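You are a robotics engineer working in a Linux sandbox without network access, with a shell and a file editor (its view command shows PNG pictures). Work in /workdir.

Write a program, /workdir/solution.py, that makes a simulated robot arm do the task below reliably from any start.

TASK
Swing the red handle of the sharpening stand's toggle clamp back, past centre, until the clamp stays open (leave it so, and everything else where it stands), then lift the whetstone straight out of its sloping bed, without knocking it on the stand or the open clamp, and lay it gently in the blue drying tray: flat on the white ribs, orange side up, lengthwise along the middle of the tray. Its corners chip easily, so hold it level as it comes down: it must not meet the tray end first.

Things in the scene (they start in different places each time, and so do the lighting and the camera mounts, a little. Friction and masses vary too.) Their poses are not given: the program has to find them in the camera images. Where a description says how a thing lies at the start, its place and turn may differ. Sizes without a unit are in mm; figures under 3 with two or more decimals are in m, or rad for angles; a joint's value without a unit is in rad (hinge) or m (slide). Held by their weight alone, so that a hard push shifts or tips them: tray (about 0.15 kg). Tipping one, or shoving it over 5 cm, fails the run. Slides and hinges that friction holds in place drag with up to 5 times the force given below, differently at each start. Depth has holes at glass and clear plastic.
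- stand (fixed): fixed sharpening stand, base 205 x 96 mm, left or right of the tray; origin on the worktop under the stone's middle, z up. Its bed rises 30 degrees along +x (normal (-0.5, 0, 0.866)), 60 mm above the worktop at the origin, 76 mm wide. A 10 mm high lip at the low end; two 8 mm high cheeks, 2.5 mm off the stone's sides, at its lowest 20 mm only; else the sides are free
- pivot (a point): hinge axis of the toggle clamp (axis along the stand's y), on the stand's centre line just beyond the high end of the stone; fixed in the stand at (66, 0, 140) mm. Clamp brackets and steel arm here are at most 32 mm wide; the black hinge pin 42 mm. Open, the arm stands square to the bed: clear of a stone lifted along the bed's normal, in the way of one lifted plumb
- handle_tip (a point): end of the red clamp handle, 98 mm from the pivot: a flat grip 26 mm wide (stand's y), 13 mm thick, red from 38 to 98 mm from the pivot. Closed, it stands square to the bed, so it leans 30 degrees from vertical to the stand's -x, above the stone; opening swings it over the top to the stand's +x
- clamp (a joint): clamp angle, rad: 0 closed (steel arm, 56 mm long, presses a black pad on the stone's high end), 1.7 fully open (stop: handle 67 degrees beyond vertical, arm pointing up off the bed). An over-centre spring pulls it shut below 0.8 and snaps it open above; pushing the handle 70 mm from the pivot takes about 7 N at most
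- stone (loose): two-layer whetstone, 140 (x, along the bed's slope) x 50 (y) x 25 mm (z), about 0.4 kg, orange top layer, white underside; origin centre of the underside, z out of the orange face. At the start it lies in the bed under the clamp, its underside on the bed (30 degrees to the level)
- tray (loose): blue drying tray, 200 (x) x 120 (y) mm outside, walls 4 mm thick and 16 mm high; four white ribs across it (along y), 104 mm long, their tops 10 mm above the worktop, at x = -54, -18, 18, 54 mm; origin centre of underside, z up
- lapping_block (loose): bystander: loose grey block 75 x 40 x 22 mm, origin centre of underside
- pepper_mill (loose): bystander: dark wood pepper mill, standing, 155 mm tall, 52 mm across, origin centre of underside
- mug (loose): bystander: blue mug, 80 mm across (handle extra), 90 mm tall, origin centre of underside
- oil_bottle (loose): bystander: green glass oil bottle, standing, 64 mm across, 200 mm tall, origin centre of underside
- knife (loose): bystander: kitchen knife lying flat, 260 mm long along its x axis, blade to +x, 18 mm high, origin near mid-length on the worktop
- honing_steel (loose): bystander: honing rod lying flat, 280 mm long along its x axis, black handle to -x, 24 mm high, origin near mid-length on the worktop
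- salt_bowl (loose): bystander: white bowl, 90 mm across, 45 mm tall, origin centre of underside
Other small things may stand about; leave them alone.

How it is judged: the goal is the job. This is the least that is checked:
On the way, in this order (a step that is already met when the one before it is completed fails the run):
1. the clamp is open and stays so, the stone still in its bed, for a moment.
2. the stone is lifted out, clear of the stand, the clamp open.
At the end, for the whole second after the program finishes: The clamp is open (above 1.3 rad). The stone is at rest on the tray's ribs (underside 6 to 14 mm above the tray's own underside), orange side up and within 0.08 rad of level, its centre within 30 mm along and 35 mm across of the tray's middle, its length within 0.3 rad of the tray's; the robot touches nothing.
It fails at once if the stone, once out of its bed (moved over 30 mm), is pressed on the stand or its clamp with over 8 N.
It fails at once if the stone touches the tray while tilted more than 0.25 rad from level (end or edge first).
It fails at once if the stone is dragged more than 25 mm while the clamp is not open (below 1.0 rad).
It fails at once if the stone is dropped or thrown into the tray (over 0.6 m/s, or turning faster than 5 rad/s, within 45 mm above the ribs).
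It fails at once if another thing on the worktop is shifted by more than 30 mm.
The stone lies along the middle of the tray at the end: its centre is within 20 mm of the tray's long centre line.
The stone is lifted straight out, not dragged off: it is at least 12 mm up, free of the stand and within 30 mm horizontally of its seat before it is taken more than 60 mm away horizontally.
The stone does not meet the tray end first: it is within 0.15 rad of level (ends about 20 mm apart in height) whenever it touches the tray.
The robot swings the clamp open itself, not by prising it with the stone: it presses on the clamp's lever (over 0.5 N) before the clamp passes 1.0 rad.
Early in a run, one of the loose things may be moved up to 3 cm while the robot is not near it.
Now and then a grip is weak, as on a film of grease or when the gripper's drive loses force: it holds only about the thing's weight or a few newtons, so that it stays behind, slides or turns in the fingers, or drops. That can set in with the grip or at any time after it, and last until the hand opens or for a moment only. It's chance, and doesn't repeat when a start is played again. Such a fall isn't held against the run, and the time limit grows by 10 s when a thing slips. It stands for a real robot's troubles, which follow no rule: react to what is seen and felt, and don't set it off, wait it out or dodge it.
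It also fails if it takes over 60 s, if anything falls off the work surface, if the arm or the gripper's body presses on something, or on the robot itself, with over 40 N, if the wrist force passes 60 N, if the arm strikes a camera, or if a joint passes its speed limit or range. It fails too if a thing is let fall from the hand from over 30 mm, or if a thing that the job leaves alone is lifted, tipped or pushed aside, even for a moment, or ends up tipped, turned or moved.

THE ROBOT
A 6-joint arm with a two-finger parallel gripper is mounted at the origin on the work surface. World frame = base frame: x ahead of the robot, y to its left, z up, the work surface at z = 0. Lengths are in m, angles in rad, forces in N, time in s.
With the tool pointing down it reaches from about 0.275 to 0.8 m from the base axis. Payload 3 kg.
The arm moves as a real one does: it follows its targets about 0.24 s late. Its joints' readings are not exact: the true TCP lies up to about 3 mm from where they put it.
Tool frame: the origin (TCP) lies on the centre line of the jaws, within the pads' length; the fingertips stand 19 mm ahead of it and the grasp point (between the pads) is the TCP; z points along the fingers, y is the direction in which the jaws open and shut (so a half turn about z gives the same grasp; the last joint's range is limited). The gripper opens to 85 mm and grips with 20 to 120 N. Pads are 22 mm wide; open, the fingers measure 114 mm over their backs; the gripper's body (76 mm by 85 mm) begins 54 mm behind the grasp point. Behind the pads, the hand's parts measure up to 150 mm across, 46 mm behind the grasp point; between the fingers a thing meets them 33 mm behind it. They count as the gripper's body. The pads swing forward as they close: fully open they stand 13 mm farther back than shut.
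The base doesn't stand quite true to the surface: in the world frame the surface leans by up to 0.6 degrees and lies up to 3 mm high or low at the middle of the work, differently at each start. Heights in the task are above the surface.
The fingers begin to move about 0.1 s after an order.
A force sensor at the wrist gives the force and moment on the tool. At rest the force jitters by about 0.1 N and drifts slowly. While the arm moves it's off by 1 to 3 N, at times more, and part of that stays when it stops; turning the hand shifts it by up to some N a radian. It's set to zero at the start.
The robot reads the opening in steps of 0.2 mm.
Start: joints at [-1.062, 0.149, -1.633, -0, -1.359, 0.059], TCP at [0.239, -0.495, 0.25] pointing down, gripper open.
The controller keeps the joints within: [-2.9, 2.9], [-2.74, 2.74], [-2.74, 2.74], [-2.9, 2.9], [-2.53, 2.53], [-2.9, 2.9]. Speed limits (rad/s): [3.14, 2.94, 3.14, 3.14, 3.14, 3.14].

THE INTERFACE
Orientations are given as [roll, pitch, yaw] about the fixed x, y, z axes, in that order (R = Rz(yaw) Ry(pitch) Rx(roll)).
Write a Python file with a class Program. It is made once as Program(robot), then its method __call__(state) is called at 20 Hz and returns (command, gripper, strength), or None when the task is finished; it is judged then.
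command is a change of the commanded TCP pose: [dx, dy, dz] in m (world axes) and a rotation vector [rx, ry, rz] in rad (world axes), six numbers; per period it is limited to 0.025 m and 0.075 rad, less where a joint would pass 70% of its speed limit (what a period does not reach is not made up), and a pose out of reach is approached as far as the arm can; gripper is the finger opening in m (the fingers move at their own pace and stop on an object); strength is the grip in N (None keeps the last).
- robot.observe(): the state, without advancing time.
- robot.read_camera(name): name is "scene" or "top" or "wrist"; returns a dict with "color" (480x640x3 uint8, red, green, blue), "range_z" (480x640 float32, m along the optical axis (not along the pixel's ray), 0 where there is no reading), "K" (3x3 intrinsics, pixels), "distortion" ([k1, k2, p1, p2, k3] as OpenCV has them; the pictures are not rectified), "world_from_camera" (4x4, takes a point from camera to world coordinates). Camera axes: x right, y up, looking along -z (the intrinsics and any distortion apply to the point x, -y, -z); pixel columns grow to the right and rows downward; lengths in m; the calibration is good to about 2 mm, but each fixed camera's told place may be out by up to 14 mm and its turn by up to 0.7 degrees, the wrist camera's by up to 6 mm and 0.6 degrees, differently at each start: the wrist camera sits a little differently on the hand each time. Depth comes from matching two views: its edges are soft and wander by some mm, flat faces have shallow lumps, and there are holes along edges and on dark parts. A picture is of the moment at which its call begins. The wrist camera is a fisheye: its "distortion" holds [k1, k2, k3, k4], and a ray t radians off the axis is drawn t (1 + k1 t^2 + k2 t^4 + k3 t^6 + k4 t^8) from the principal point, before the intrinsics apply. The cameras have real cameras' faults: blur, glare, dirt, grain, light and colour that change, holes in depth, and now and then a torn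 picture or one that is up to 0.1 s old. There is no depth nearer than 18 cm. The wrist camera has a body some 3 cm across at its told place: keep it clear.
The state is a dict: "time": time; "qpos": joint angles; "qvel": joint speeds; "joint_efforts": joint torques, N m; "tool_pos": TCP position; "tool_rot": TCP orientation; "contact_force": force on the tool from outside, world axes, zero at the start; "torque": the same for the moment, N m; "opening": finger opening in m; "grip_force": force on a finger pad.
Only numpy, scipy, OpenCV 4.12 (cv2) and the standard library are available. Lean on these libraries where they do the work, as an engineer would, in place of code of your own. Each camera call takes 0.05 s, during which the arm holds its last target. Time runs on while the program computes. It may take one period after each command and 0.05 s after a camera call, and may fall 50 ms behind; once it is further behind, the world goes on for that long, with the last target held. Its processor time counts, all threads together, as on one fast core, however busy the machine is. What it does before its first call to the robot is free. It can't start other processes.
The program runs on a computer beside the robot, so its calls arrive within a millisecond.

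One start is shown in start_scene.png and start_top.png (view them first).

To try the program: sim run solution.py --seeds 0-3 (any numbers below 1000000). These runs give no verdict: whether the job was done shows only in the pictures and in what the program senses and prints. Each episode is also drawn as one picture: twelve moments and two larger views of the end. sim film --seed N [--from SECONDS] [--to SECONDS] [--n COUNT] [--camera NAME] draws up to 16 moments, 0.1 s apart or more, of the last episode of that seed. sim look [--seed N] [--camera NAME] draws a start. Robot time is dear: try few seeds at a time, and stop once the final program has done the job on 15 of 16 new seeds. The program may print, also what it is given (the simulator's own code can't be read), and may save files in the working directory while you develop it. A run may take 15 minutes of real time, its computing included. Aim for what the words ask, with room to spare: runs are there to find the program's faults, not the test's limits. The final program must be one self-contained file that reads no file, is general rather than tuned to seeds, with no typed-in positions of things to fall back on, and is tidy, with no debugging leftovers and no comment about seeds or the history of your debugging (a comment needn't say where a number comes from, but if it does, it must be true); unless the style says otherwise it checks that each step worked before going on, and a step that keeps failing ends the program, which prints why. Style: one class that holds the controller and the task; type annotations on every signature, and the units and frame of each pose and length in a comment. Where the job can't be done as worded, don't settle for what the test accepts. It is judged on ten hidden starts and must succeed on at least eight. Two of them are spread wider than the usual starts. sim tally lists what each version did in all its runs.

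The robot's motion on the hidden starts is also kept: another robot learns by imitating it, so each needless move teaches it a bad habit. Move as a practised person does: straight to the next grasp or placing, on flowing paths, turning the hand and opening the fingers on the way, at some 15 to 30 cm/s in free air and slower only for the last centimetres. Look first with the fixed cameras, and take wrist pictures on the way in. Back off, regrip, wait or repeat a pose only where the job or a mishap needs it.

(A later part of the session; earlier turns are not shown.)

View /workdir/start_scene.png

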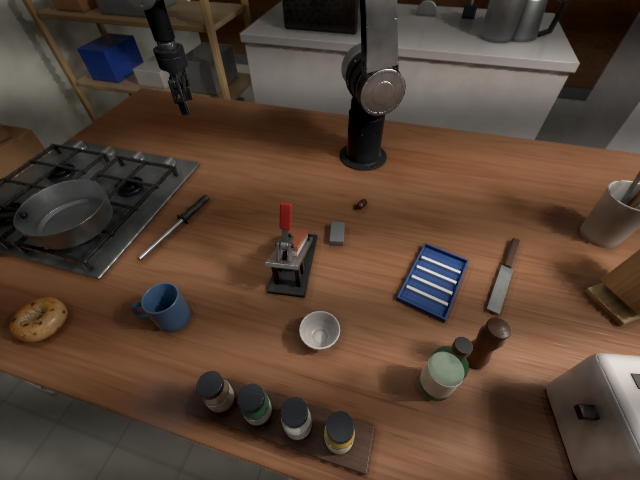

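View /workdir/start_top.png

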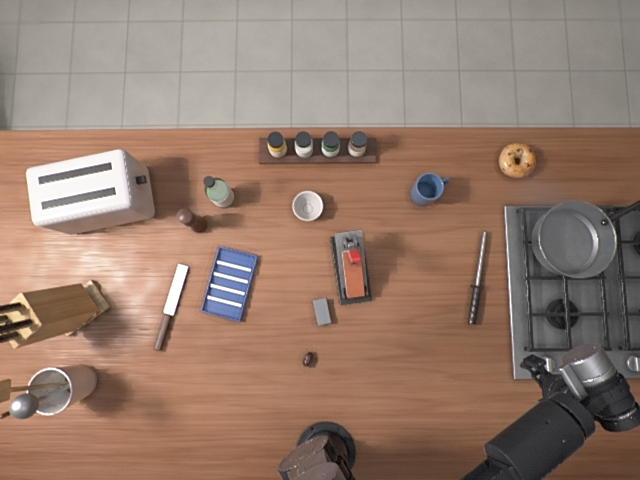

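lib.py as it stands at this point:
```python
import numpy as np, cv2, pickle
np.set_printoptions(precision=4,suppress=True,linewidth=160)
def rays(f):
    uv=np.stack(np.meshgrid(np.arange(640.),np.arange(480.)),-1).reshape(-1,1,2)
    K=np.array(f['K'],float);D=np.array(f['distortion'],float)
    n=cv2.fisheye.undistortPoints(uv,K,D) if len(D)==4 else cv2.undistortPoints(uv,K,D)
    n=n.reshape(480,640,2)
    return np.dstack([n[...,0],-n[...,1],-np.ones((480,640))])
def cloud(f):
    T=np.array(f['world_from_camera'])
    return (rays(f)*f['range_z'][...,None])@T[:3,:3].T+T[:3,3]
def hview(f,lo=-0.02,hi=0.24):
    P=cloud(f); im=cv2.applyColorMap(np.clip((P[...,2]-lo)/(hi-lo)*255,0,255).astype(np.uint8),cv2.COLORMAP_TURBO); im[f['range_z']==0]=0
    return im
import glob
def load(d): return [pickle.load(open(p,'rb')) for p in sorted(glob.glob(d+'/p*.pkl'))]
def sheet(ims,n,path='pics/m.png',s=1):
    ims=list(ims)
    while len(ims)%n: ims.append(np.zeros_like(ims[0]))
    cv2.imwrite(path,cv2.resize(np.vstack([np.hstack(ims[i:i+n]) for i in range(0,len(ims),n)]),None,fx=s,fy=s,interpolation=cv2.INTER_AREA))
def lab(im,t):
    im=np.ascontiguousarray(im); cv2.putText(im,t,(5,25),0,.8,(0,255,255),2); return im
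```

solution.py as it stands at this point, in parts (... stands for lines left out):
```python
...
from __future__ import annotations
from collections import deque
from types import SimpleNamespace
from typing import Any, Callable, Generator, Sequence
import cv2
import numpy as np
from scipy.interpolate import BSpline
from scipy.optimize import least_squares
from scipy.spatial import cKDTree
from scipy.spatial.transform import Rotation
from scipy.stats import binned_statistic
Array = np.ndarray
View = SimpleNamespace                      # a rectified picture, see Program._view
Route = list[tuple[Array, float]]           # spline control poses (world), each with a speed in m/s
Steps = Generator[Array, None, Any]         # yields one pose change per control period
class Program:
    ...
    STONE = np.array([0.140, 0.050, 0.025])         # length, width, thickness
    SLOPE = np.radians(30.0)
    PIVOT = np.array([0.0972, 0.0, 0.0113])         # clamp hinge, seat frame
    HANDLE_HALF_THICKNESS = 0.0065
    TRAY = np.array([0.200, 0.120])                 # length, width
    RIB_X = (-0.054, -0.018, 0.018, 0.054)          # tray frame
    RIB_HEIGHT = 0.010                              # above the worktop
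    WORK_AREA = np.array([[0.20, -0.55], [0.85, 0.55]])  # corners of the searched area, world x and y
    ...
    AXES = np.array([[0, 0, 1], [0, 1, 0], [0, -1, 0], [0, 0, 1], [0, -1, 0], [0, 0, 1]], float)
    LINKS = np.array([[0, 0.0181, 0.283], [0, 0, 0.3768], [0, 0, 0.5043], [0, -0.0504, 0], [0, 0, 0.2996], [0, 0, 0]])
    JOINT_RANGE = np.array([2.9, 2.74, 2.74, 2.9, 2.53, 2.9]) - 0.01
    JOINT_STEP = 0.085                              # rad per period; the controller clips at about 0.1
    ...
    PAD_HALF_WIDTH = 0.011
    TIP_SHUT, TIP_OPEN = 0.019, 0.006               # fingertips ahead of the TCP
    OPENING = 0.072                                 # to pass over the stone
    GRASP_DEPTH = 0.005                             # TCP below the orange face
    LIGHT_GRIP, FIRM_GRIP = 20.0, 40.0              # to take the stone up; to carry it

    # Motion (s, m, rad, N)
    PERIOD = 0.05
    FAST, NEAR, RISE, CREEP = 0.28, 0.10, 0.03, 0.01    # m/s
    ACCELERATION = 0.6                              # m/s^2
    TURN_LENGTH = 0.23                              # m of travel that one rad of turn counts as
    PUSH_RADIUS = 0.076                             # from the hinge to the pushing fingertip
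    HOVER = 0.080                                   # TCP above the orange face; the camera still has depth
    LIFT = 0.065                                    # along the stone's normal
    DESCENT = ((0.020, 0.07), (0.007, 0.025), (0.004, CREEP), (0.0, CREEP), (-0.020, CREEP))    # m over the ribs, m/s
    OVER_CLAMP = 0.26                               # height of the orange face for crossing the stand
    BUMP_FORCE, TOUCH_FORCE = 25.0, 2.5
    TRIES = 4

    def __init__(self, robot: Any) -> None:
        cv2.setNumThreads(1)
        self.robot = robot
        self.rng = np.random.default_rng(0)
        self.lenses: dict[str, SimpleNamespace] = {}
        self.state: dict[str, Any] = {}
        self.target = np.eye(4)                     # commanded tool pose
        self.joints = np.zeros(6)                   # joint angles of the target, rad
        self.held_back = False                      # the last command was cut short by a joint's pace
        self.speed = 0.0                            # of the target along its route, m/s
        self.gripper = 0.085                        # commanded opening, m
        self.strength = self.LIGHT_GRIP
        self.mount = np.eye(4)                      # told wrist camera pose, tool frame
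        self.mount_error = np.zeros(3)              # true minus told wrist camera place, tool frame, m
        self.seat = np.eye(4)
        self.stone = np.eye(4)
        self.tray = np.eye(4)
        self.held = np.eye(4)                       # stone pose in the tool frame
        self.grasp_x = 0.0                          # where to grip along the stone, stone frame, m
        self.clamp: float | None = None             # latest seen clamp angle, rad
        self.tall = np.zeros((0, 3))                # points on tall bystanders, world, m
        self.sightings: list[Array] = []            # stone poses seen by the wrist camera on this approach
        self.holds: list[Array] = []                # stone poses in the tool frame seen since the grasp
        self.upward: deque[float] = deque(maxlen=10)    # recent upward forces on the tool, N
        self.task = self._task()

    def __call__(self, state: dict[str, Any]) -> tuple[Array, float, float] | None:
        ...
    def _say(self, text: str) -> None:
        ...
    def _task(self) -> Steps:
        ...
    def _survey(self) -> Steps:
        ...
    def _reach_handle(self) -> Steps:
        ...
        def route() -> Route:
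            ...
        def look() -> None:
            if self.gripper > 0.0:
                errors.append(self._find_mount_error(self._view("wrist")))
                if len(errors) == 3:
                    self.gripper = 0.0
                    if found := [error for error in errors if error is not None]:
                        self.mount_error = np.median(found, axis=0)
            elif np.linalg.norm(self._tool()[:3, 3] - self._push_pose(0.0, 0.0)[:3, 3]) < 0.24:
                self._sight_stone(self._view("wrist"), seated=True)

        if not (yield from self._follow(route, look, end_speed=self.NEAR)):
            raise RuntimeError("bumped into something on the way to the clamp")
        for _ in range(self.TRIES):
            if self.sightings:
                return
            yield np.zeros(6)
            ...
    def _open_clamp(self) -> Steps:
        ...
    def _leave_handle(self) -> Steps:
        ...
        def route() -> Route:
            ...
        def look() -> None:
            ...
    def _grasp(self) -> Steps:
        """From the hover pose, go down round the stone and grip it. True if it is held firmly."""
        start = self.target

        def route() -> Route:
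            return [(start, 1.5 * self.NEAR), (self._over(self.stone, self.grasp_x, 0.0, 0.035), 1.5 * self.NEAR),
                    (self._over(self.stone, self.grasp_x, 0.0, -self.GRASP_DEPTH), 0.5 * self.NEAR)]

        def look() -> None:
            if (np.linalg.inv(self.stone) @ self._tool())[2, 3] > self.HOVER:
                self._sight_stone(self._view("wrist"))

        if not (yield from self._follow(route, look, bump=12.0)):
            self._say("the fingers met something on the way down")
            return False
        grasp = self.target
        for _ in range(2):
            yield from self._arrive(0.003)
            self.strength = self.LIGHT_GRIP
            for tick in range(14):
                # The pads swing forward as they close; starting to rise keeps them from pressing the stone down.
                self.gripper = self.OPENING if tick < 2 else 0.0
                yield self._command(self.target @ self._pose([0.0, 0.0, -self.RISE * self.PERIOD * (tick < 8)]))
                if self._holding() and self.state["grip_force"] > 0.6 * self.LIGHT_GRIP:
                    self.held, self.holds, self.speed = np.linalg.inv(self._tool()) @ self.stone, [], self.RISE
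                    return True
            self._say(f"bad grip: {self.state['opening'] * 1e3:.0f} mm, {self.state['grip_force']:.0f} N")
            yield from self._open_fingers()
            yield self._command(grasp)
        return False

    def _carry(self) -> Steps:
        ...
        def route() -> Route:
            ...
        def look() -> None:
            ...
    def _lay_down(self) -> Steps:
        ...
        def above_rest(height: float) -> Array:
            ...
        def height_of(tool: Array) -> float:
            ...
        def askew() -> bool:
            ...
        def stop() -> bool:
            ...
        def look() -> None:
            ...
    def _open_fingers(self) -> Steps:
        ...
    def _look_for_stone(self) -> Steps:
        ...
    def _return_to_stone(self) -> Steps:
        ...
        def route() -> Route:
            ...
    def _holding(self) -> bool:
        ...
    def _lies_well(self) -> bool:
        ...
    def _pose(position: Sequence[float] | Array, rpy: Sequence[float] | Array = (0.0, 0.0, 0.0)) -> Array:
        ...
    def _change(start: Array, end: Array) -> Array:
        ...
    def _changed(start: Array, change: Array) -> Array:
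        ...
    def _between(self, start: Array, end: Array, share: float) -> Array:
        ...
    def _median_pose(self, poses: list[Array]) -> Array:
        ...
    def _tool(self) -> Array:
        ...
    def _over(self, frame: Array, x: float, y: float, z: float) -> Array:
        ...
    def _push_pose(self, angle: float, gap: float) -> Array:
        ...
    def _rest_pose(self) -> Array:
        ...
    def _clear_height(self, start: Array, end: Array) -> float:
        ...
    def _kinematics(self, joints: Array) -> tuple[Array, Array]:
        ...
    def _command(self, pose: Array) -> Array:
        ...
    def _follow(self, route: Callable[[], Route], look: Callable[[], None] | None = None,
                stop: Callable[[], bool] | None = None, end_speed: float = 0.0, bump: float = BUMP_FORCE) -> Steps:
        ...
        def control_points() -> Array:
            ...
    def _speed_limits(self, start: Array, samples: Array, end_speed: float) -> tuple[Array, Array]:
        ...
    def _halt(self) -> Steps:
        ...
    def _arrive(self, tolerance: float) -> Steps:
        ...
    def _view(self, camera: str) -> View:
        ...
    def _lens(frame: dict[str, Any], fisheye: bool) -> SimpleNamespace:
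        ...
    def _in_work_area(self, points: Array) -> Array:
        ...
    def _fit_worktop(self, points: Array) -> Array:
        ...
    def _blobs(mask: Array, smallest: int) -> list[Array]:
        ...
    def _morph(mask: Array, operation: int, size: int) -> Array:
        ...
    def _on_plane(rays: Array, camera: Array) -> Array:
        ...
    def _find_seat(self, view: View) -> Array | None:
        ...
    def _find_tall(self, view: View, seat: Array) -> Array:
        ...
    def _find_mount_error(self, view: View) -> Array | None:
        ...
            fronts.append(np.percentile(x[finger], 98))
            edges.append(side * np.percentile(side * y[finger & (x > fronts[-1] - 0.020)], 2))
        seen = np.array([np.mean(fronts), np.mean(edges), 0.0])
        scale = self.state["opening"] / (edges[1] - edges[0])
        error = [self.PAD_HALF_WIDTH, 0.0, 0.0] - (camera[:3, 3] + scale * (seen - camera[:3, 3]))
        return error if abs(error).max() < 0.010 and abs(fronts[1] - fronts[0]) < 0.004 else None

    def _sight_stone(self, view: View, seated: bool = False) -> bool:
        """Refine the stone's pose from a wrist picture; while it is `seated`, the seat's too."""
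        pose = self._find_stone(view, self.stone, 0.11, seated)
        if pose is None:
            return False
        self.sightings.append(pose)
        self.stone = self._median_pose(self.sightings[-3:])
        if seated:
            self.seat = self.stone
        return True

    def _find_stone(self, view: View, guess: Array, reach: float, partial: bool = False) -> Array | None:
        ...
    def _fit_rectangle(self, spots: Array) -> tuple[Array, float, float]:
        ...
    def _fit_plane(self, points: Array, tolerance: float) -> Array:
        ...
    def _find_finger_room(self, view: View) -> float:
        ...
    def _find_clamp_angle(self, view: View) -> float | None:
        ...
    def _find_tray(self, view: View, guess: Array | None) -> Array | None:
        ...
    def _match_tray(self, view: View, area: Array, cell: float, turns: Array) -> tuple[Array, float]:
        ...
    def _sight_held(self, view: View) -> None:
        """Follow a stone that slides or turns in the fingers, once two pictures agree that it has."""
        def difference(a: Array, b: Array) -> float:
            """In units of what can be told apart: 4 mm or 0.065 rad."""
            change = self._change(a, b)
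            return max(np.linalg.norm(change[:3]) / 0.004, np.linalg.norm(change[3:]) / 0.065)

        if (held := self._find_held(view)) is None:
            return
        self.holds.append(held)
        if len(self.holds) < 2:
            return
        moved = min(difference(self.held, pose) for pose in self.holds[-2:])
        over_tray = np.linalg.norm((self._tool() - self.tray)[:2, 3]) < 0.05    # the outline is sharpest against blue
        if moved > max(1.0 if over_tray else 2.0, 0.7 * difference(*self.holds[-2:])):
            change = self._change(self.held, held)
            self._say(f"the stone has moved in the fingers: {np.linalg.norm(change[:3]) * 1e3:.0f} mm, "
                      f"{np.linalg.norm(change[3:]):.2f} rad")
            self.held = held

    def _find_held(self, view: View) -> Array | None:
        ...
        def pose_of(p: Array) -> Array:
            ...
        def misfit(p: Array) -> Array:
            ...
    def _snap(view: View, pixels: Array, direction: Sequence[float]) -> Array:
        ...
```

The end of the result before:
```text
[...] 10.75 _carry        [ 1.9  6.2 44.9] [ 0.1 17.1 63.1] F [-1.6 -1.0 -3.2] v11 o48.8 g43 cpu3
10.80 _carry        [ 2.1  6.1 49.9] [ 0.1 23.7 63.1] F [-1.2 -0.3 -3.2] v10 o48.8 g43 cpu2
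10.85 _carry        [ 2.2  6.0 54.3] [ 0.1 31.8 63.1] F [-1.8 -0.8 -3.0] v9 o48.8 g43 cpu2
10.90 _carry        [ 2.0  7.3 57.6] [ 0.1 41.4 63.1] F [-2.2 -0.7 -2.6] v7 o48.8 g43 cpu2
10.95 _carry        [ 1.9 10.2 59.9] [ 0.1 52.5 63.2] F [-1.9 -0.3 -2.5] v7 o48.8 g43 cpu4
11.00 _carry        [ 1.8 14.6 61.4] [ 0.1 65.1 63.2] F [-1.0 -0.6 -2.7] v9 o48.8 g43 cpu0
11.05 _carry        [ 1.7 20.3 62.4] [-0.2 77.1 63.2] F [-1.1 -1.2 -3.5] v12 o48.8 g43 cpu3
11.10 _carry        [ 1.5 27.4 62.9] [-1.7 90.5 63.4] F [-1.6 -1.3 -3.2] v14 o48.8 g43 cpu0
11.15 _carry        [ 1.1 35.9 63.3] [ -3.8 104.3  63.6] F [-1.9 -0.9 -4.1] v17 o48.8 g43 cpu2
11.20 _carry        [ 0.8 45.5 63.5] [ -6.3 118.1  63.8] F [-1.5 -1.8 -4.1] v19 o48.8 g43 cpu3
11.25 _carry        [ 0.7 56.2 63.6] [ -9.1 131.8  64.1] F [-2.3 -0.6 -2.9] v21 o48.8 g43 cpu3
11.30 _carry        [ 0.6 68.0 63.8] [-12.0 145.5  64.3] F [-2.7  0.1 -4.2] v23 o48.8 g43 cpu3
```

```bash
cd /workdir; python3 - <<'E'
s=open('solution.py').read()
def rep(a,b):
    global s
    assert s.count(a)==1,a
    s=s.replace(a,b)
s=s.replace(', seated=True)',')')
rep('''    def _sight_stone(self, view: View, seated: bool = False) -> bool:
        """Refine the stone's pose from a wrist picture; while it is `seated`, the seat's too."""
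        pose = self._find_stone(view, self.stone, 0.11, seated)
''','''    def _sight_stone(self, view: View) -> bool:
        """Refine the stone's pose from a wrist picture and, until it is first gripped, the seat's."""
        pose = self._find_stone(view, self.stone, 0.11, partial=self.untouched)
''')
rep('''        if seated:
            self.seat = self.stone
''','''        off_seat = self._change(self.seat, self.stone)
        if self.untouched:
            self.seat = self.stone
        elif np.linalg.norm(off_seat[:3]) < 0.006 and np.linalg.norm(off_seat[3:]) < 0.05:
            self.stone = self.seat      # back in its bed: a grip on the centre line draws it off the cheeks
''')
rep("        grasp = self.target\n","        grasp, self.untouched = self.target, False\n")
rep("        self.grasp_x = 0.0 ","        self.untouched = True                       # the stone has not been gripped yet\n        self.grasp_x = 0.0 ")
rep("""            change = self._change(self.held, held)
""","""            held = self._median_pose(self.holds[-3:])
            change = self._change(self.held, held)
""")
open('solution.py','w').write(s)
E
awk 'length>120' solution.py; sed -n '325,470p' solution.py; sim run solution.py --seeds 100-103 | grep -v drawn
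```

```text
                return
            if askew():
                self._say("the stone has turned in the fingers, levelling it")
                up = (self._pose([0.0, 0.0, 0.015]) @ self.target, self.NEAR)
                first = (self.target, self.NEAR)
                yield from self._follow(lambda: [first, up, (above_rest(0.040), self.NEAR)], look)
                yield from self._arrive(0.005)
                continue
            unloaded = np.median(self.upward)
            yield from self._halt()
            if self.upward[-1] - unloaded > self.TOUCH_FORCE and height_of(self._tool()) < 0.020:
                yield from self._open_fingers()
                return
        raise RuntimeError("cannot set the stone down level")

    def _open_fingers(self) -> Steps:
        """Open the fingers and wait until they are off the stone."""
        self.gripper = self.OPENING
        for _ in range(20):
            yield np.zeros(6)
            if self.state["opening"] > self.STONE[1] + 0.004:
                return

    def _look_for_stone(self) -> Steps:
        """Draw the open hand back to where its camera has depth and find the stone, wherever it lies."""
        self.gripper = self.OPENING
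        over_stand = np.linalg.norm((self.target - self.seat)[:2, 3]) < 0.12
        below = self.seat[2, 3] if over_stand else self.RIB_HEIGHT + self.STONE[2]
        guess = self._over(self._tool(), 0.0, 0.0, 0.0)     # where a stone in the fingers would be
        for clearance in (0.09, 0.20):
            back = (below + clearance - self.target[2, 3]) / -self.target[2, 2]
            if back > 0.005:
                rise = [(self.target, self.FAST), (self.target @ self._pose([0.0, 0.0, -back]), self.FAST)]
                yield from self._follow(lambda: rise)
            yield from self._arrive(0.010)
            for camera in ("wrist", "wrist", "wrist", "scene", "top"):
                view = self._view(camera)
                if (pose := self._find_stone(view, guess, 0.3, partial=camera == "wrist")) is not None:
                    self.stone, self.sightings = pose, []
                    if (tray := self._find_tray(view, self.tray)) is not None:
                        self.tray = tray
                    return
                yield np.zeros(6)
        raise RuntimeError("cannot see the stone lying orange side up")

    def _return_to_stone(self) -> Steps:
        """Go to the hover pose over a stone that was dropped or lies badly, and sight it whole."""
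        start = self.target

        def route() -> Route:
            hover = self._over(self.stone, 0.0, 0.0, self.HOVER + 0.015)
            over = self._pose([0.0, 0.0, max(start[2, 3] - hover[2, 3], 0.0)]) @ hover
            return [(start, self.FAST), (over, self.FAST), (hover, self.NEAR)]

        for _ in range(self.TRIES):
            if not (yield from self._follow(route, lambda: self._sight_stone(self._view("wrist")))):
                raise RuntimeError("bumped into something on the way back to the stone")
            yield from self._arrive(0.010)
            self.sightings = []
            view = self._view("wrist")
            if self._sight_stone(view):
                if np.linalg.norm((self._over(self.stone, 0.0, 0.0, self.HOVER) - self.target)[:3, 3]) < 0.025:
                    self.grasp_x = self._find_finger_room(view)
                    return
            elif (pose := self._find_stone(view, self.stone, 0.15, partial=True)) is not None:
                self.stone = pose
            start = self.target
        raise RuntimeError("cannot get a clear view of the stone")

    def _holding(self) -> bool:
        """Whether the fingers are closed on something as wide as the stone."""
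        return self.gripper == 0.0 and abs(self.state["opening"] - self.STONE[1]) < 0.005

    def _lies_well(self) -> bool:
        """Whether the stone as last seen lies flat on the ribs, along the middle of the tray."""
        pose = np.linalg.inv(self.tray) @ self.stone        # tray frame
        along, across, up = pose[:3, 3] - [0.0, 0.0, self.STONE[2]]
        tilt, turn = np.arccos(min(pose[2, 2], 1.0)), np.arcsin(abs(pose[1, 0]))
        self._say(f"stone in the tray frame: {along * 1e3:.0f} mm along, {across * 1e3:.0f} mm across, "
                  f"{up * 1e3:.0f} mm up, tilt {tilt:.3f} rad, turn {turn:.3f} rad")
        return abs(along) < 0.020 and abs(across) < 0.014 and abs(up) < 0.007 and tilt < 0.06 and turn < 0.18

    # ---------------------------------------------------------------- poses

    @staticmethod
    def _pose(position: Sequence[float] | Array, rpy: Sequence[float] | Array = (0.0, 0.0, 0.0)) -> Array:
        """Pose from a position (m) and roll, pitch and yaw (rad)."""
        pose = np.eye(4)
        pose[:3, :3], pose[:3, 3] = Rotation.from_euler("xyz", rpy).as_matrix(), position
        return pose

    @staticmethod
    def _change(start: Array, end: Array) -> Array:
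        """Shift (m) and rotation vector (rad), world axes, that take one pose to another."""
        return np.r_[end[:3, 3] - start[:3, 3], Rotation.from_matrix(end[:3, :3] @ start[:3, :3].T).as_rotvec()]

    @staticmethod
    def _changed(start: Array, change: Array) -> Array:
        """The pose that a shift (m) and a rotation vector (rad), world axes, lead to."""
        pose = np.eye(4)
        pose[:3, :3] = Rotation.from_rotvec(change[3:]).as_matrix() @ start[:3, :3]
        pose[:3, 3] = start[:3, 3] + change[:3]
        return pose

    def _between(self, start: Array, end: Array, share: float) -> Array:
        return self._changed(start, share * self._change(start, end))

    def _median_pose(self, poses: list[Array]) -> Array:
        return self._changed(poses[-1], np.median([self._change(poses[-1], pose) for pose in poses], axis=0))

    def _tool(self) -> Array:
        """Measured tool pose."""
        return self._pose(self.state["tool_pos"], self.state["tool_rot"])

    def _over(self, frame: Array, x: float, y: float, z: float) -> Array:
        """Tool pose at (x, y, z), m in a stone or seat frame, with the fingers square to its face."""
        return frame @ self._pose([x, y, z], [np.pi, 0.0, 0.0])

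    def _push_pose(self, angle: float, gap: float) -> Array:
        """Tool pose with the shut fingertips' edge `gap` m short of the handle at clamp angle `angle`."""
        along = np.array([np.sin(angle), 0.0, np.cos(angle)])       # seat frame
        ahead = np.array([np.cos(angle), 0.0, -np.sin(angle)])
        edge = self.PIVOT + self.PUSH_RADIUS * along - (self.HANDLE_HALF_THICKNESS + gap) * ahead
        return self._over(self.seat, *(edge + [-self.PAD_HALF_WIDTH, 0.0, self.TIP_SHUT]))

    def _rest_pose(self) -> Array:
        """Stone pose on the ribs, whichever way round takes less turning."""
        reverse = self.tray[:3, 0] @ self.stone[:3, 0] < 0.0
        return self.tray @ self._pose([0.0, 0.0, self.STONE[2]], [0.0, 0.0, np.pi * reverse])

    def _clear_height(self, start: Array, end: Array) -> float:
        """Height (m) of the orange face at which the stone clears the tall things between two world points."""
        distance, _ = cKDTree(np.linspace(start[:2], end[:2], 30)).query(self.tall[:, :2])
        return self.tall[distance < 0.085, 2].max(initial=0.0) + self.STONE[2] + 0.025

    # ---------------------------------------------------------------- motion

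    def _kinematics(self, joints: Array) -> tuple[Array, Array]:
        """Tool pose and 6x6 Jacobian (world axes; m and rad per rad) at joint angles in rad."""
        turn, place, axes, origins = np.eye(3), np.zeros(3), [], []
        joint_turns = Rotation.from_rotvec(self.AXES * joints[:, None]).as_matrix()
        for axis, link, joint_turn in zip(self.AXES, self.LINKS, joint_turns):
            axes.append(turn @ axis)
            origins.append(place)
            turn = turn @ joint_turn
            place = place + turn @ link
seed 100: ran (15.3 s)
  peaks (forces smoothed over 0.04 s; joint_speed as a share of its limit): {'wrist_N': 27.69, 'joint_speed': 0.53}
  printed:
      6.6 s  the clamp is open (1.71 rad)
     13.9 s  stone in the tray frame: 1 mm along, -4 mm across, -0 mm up, tilt 0.002 rad, turn 0.003 rad
     13.9 s  done: the stone lies in the tray
seed 101: ran (13.8 s)
  peaks (forces smoothed over 0.04 s; joint_speed as a share of its limit): {'wrist_N': 16.07, 'joint_speed': 0.49}
  printed:
      5.3 s  the clamp is open (1.70 rad)
     12.4 s  stone in the tray frame: 1 mm along, 2 mm across, -0 mm up, tilt 0.009 rad, turn 0.018 rad
     12.4 s  done: the stone lies in the tray
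seed 102: ran (15.1 s)
  peaks (forces smoothed over 0.04 s; joint_speed as a share of its limit): {'wrist_N': 19.88, 'joint_speed': 0.51}
  printed:
      6.6 s  the clamp is open (1.71 rad)
     13.8 s  stone in the tray frame: 2 mm along, -4 mm across, -0 mm up, tilt 0.007 rad, turn 0.001 rad
     13.8 s  done: the stone lies in the tray
seed 103: ran (14.05 s)
  peaks (forces smoothed over 0.04 s; joint_speed as a share of its limit): {'wrist_N': 17.28, 'joint_speed': 0.45}
  printed:
      5.5 s  the clamp is open (1.71 rad)
     12.7 s  stone in the tray frame: 0 mm along, 2 mm across, -0 mm up, tilt 0.007 rad, turn 0.001 rad
     12.7 s  done: the stone lies in the tray
4 run
```

```bash
cd /workdir; python3 - <<'E'
s=open('solution.py').read()
s=s.replace("0.28, 0.10, 0.03, 0.01    # m/s","0.28, 0.10, 0.03, 0.007   # m/s")
s=s.replace("(0.007, 0.025), (0.004, CREEP)","(0.006, 0.020), (0.003, CREEP)")
open('solution.py','w').write(s)
E
sim run solution.py --seeds 200-207
```

```text
seed 200: ran (14.7 s)
  peaks (forces smoothed over 0.04 s; joint_speed as a share of its limit): {'wrist_N': 13.38, 'joint_speed': 0.45}
  printed:
      6.2 s  the clamp is open (1.71 rad)
     13.3 s  stone in the tray frame: 2 mm along, -4 mm across, -0 mm up, tilt 0.017 rad, turn 0.005 rad
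     13.3 s  done: the stone lies in the tray
seed 201: ran (14.95 s)
  peaks (forces smoothed over 0.04 s; joint_speed as a share of its limit): {'wrist_N': 12.81, 'joint_speed': 0.46}
  printed:
      6.3 s  the clamp is open (1.71 rad)
     13.6 s  stone in the tray frame: 2 mm along, -3 mm across, -0 mm up, tilt 0.011 rad, turn 0.003 rad
     13.6 s  done: the stone lies in the tray
seed 202: ran (14.95 s)
  peaks (forces smoothed over 0.04 s; joint_speed as a share of its limit): {'wrist_N': 11.97, 'joint_speed': 0.47}
  printed:
      6.3 s  the clamp is open (1.71 rad)
     13.6 s  stone in the tray frame: -0 mm along, -4 mm across, -0 mm up, tilt 0.005 rad, turn 0.006 rad
     13.6 s  done: the stone lies in the tray
seed 203: ran (14.9 s)
  peaks (forces smoothed over 0.04 s; joint_speed as a share of its limit): {'wrist_N': 13.17, 'joint_speed': 0.51}
  printed:
      6.5 s  the clamp is open (1.71 rad)
     13.6 s  stone in the tray frame: 3 mm along, -2 mm across, -0 mm up, tilt 0.013 rad, turn 0.001 rad
     13.6 s  done: the stone lies in the tray
seed 204: ran (15.1 s)
  peaks (forces smoothed over 0.04 s; joint_speed as a share of its limit): {'wrist_N': 13.66, 'joint_speed': 0.42}
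  printed:
      6.3 s  the clamp is open (1.72 rad)
     13.8 s  stone in the tray frame: 3 mm along, -4 mm across, -0 mm up, tilt 0.008 rad, turn 0.009 rad
     13.8 s  done: the stone lies in the tray
seed 205: ran (14.8 s)
  peaks (forces smoothed over 0.04 s; joint_speed as a share of its limit): {'wrist_N': 11.62, 'joint_speed': 0.37}
  printed:
      6.2 s  the clamp is open (1.71 rad)
     13.4 s  stone in the tray frame: 2 mm along, -2 mm across, -0 mm up, tilt 0.008 rad, turn 0.000 rad
     13.4 s  done: the stone lies in the tray
seed 206: ran (15.1 s)
  peaks (forces smoothed over 0.04 s; joint_speed as a share of its limit): {'wrist_N': 13.1, 'joint_speed': 0.49}
  printed:
      6.3 s  the clamp is open (1.71 rad)
     13.8 s  stone in the tray frame: 1 mm along, -4 mm across, -0 mm up, tilt 0.013 rad, turn 0.001 rad
     13.8 s  done: the stone lies in the tray
seed 207: ran (15.23 s, 0.08 s of it while the program computed)
  peaks (forces smoothed over 0.04 s; joint_speed as a share of its limit): {'wrist_N': 11.99, 'joint_speed': 0.32}
  printed:
      6.6 s  the clamp is open (1.70 rad)
     13.9 s  stone in the tray frame: 1 mm along, -2 mm across, -0 mm up, tilt 0.005 rad, turn 0.004 rad
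     13.9 s  done: the stone lies in the tray
seed 200 drawn, picture: /workdir/pics/film_45_200.png
seed 201 drawn, picture: /workdir/pics/film_45_201.png
seed 202 drawn, picture: /workdir/pics/film_45_202.png
seed 203 drawn, picture: /workdir/pics/film_45_203.png
seed 204 drawn, picture: /workdir/pics/film_45_204.png
seed 205 drawn, picture: /workdir/pics/film_45_205.png
seed 206 drawn, picture: /workdir/pics/film_45_206.png
seed 207 drawn, picture: /workdir/pics/film_45_207.png
8 run
```

```bash
cd /workdir; sim run solution.py --seeds 208-215 | grep -v drawn; python3 -c "
from lib import *
import re
fs=sorted([f for f in glob.glob('pics/film_*_2[01][0-9].png')],key=lambda f:f[-7:])
sheet([lab(cv2.imread(f)[675:],f[-7:-4]) for f in fs],3,s=.55)"; sim film --seed 210 --from 6 --to 13 --n 16 --camera scene
```

View /workdir/pics/m.png

```text
seed 208: ran (14.9 s)
  peaks (forces smoothed over 0.04 s; joint_speed as a share of its limit): {'wrist_N': 12.93, 'joint_speed': 0.42}
  printed:
      6.2 s  the clamp is open (1.70 rad)
     13.6 s  stone in the tray frame: 0 mm along, -3 mm across, -0 mm up, tilt 0.012 rad, turn 0.009 rad
     13.6 s  done: the stone lies in the tray
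seed 209: ran (13.75 s)
  peaks (forces smoothed over 0.04 s; joint_speed as a share of its limit): {'wrist_N': 15.0, 'joint_speed': 0.3}
  printed:
      5.0 s  the clamp is open (1.71 rad)
     12.4 s  stone in the tray frame: 1 mm along, 1 mm across, -0 mm up, tilt 0.007 rad, turn 0.006 rad
     12.4 s  done: the stone lies in the tray
seed 210: ran (14.35 s)
  peaks (forces smoothed over 0.04 s; joint_speed as a share of its limit): {'wrist_N': 12.75, 'joint_speed': 0.38}
  printed:
      5.5 s  the clamp is open (1.70 rad)
     13.0 s  stone in the tray frame: -1 mm along, 2 mm across, -0 mm up, tilt 0.010 rad, turn 0.000 rad
     13.0 s  done: the stone lies in the tray
seed 211: ran (14.45 s)
  peaks (forces smoothed over 0.04 s; joint_speed as a share of its limit): {'wrist_N': 12.7, 'joint_speed': 0.42}
  printed:
      5.8 s  the clamp is open (1.71 rad)
     13.1 s  stone in the tray frame: 1 mm along, -5 mm across, -0 mm up, tilt 0.006 rad, turn 0.003 rad
     13.1 s  done: the stone lies in the tray
seed 212: ran (13.9 s)
  peaks (forces smoothed over 0.04 s; joint_speed as a share of its limit): {'wrist_N': 13.07, 'joint_speed': 0.44}
  printed:
      5.4 s  the clamp is open (1.71 rad)
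     12.6 s  stone in the tray frame: -1 mm along, 3 mm across, -0 mm up, tilt 0.003 rad, turn 0.030 rad
     12.6 s  done: the stone lies in the tray
seed 213: ran (14.05 s)
  peaks (forces smoothed over 0.04 s; joint_speed as a share of its limit): {'wrist_N': 13.0, 'joint_speed': 0.4}
  printed:
      5.3 s  the clamp is open (1.70 rad)
     12.7 s  stone in the tray frame: -0 mm along, 5 mm across, -0 mm up, tilt 0.016 rad, turn 0.018 rad
     12.7 s  done: the stone lies in the tray
seed 214: ran (14.9 s)
  peaks (forces smoothed over 0.04 s; joint_speed as a share of its limit): {'wrist_N': 12.37, 'joint_speed': 0.35}
  printed:
      6.0 s  the clamp is open (1.70 rad)
     13.6 s  stone in the tray frame: 0 mm along, -4 mm across, -0 mm up, tilt 0.013 rad, turn 0.001 rad
     13.6 s  done: the stone lies in the tray
seed 215: ran (14.65 s)
  peaks (forces smoothed over 0.04 s; joint_speed as a share of its limit): {'wrist_N': 13.29, 'joint_speed': 0.38}
  printed:
      6.0 s  the clamp is open (1.71 rad)
     13.3 s  stone in the tray frame: 1 mm along, -2 mm across, -0 mm up, tilt 0.008 rad, turn 0.005 rad
     13.3 s  done: the stone lies in the tray
8 run
picture: /workdir/pics/part_0_210.png
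```

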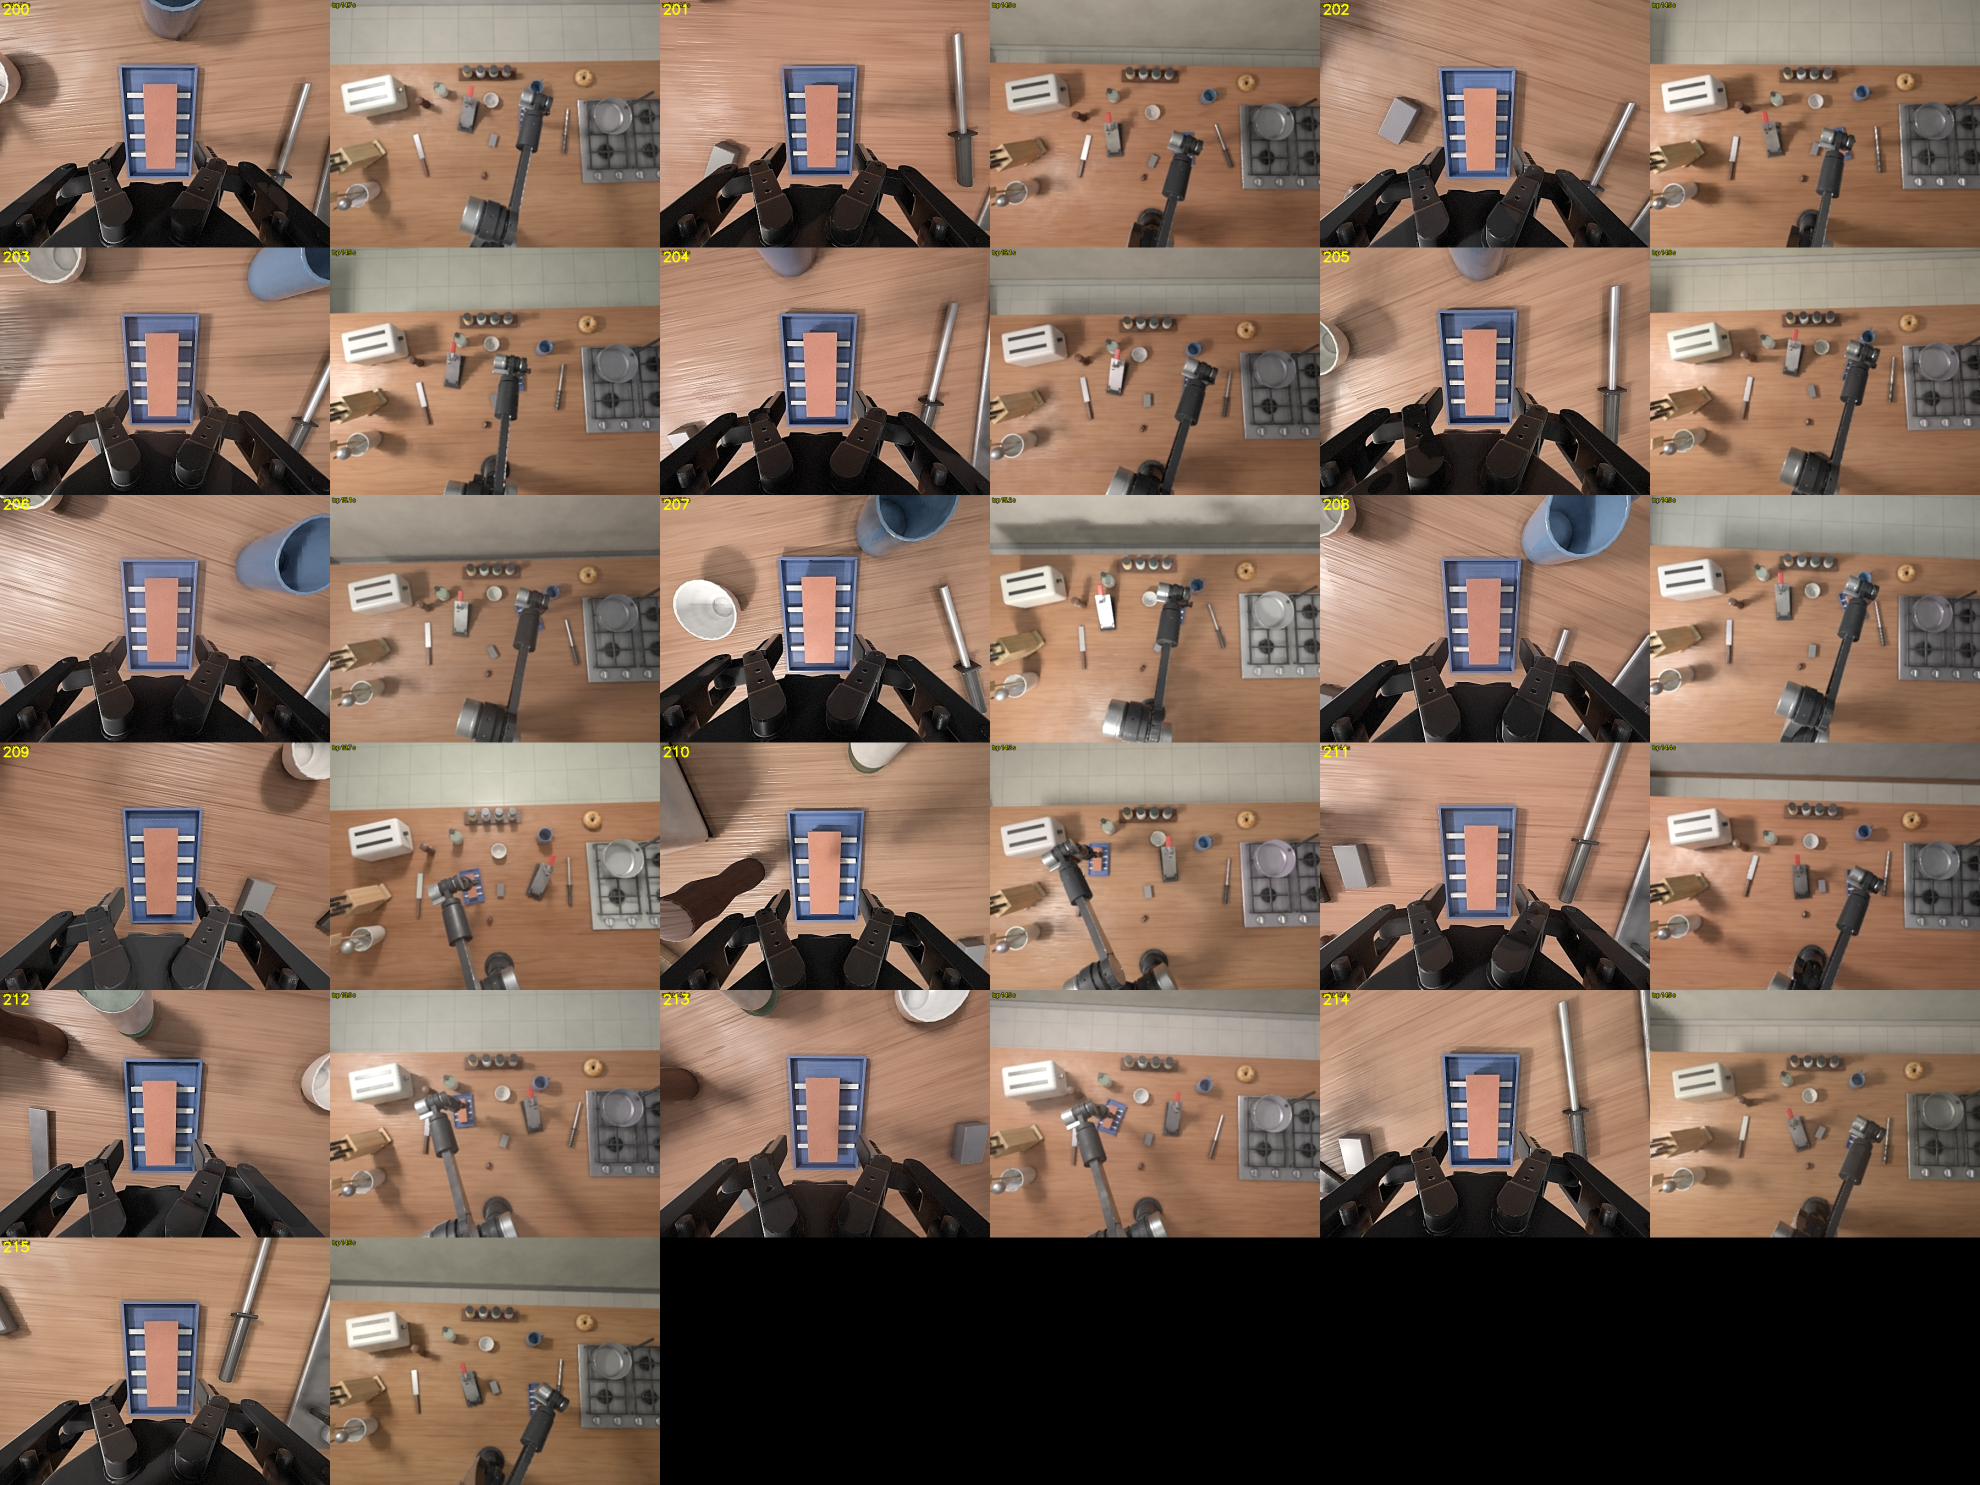

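View /workdir/pics/part_0_210.png

```bash
cd /workdir; sim tally; grep -n -i -E "seed|debug|open\(|pickle" solution.py; python3 - <<'E'
import ast
t=ast.parse(open('solution.py').read())
print([f.name for f in ast.walk(t) if isinstance(f,ast.FunctionDef) and (f.returns is None or any(a.annotation is None for a in f.args.args if a.arg!='self'))],[c.name for c in ast.walk(t) if isinstance(c,ast.ClassDef)])
E
wc -l solution.py; rm -rf data inj_* dev.py __pycache__
```

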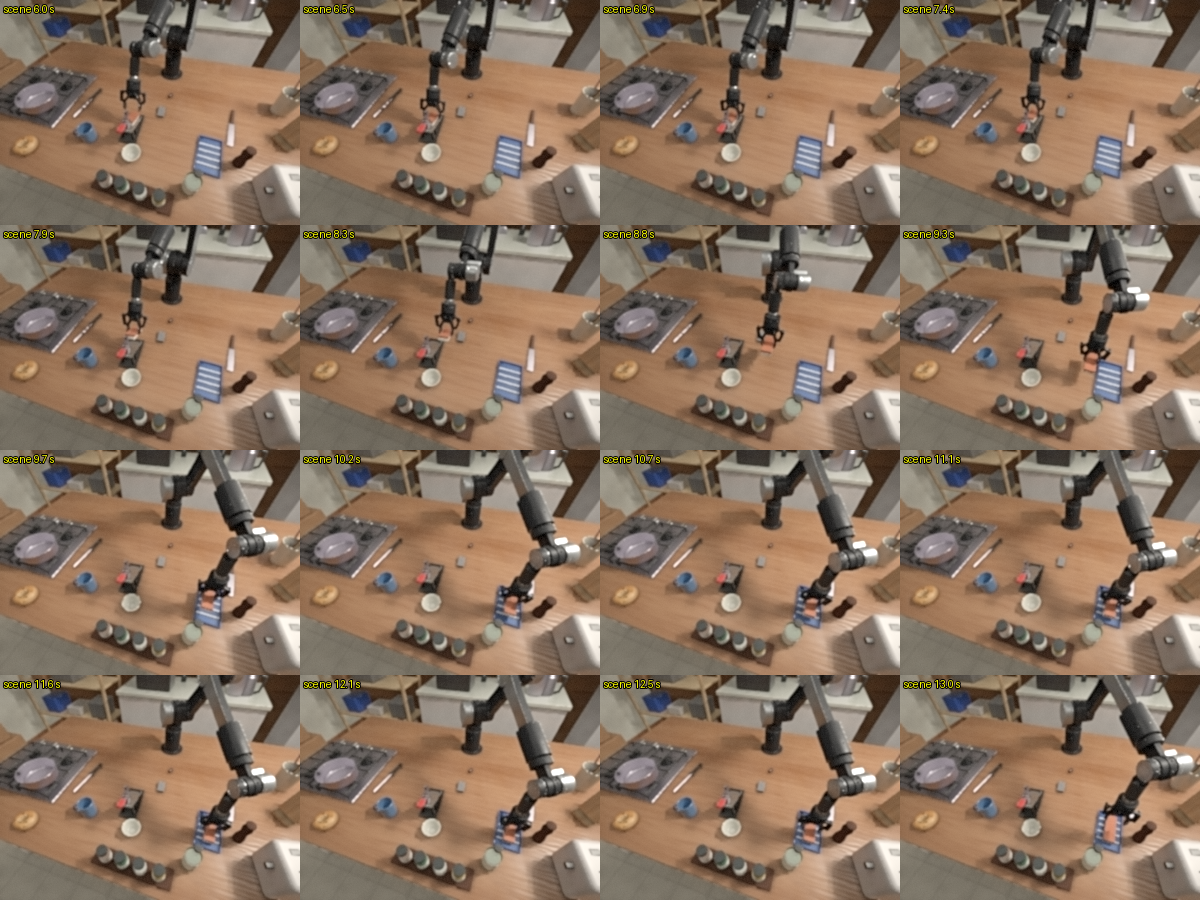

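```text
versions 1-2: 8 runs
version 3, ex.py: 2 runs, on seeds 1-2; peak wrist force 1 N, highest fall 0 mm, largest shift of a thing to be left alone 0 mm
version 4, dev.py: 2 runs, on seeds 1-2; peak wrist force 42 N, highest fall 0 mm, largest shift of a thing to be left alone 0 mm
version 5, dev.py: 2 runs, on seeds 1-2; peak wrist force 14 N, highest fall 0 mm, largest shift of a thing to be left alone 0 mm
version 6, dev.py: 6 runs, on seeds 3-8; peak wrist force 14 N, highest fall 0 mm, largest shift of a thing to be left alone 0 mm
version 7, inj_10.py: 1 runs, on seeds 10; peak wrist force 12 N, highest fall 63 mm, largest shift of a thing to be left alone 0 mm
version 8, inj_9.py: 1 runs, on seeds 9; peak wrist force 13 N, highest fall 23 mm, largest shift of a thing to be left alone 0 mm
version 9, inj_11.py: 1 runs, on seeds 11; peak wrist force 13 N, highest fall 0 mm, largest shift of a thing to be left alone 0 mm
version 10, dev.py: 8 runs, on seeds 20-27; peak wrist force 23 N, highest fall 0 mm, largest shift of a thing to be left alone 0 mm
version 11, inj_24.py: 1 runs, on seeds 24; peak wrist force 13 N, highest fall 0 mm, largest shift of a thing to be left alone 0 mm
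version 12, inj_12.py: 1 runs, on seeds 12; peak wrist force 15 N, highest fall 1 mm, largest shift of a thing to be left alone 0 mm
version 13, solution.py: 4 runs, on seeds 100-103; peak wrist force 28 N, highest fall 0 mm, largest shift of a thing to be left alone 0 mm
version 14, solution.py as it stands: 16 runs, on seeds 200-215; peak wrist force 15 N, highest fall 0 mm, largest shift of a thing to be left alone 0 mm
[] ['Program']
879 solution.py
```

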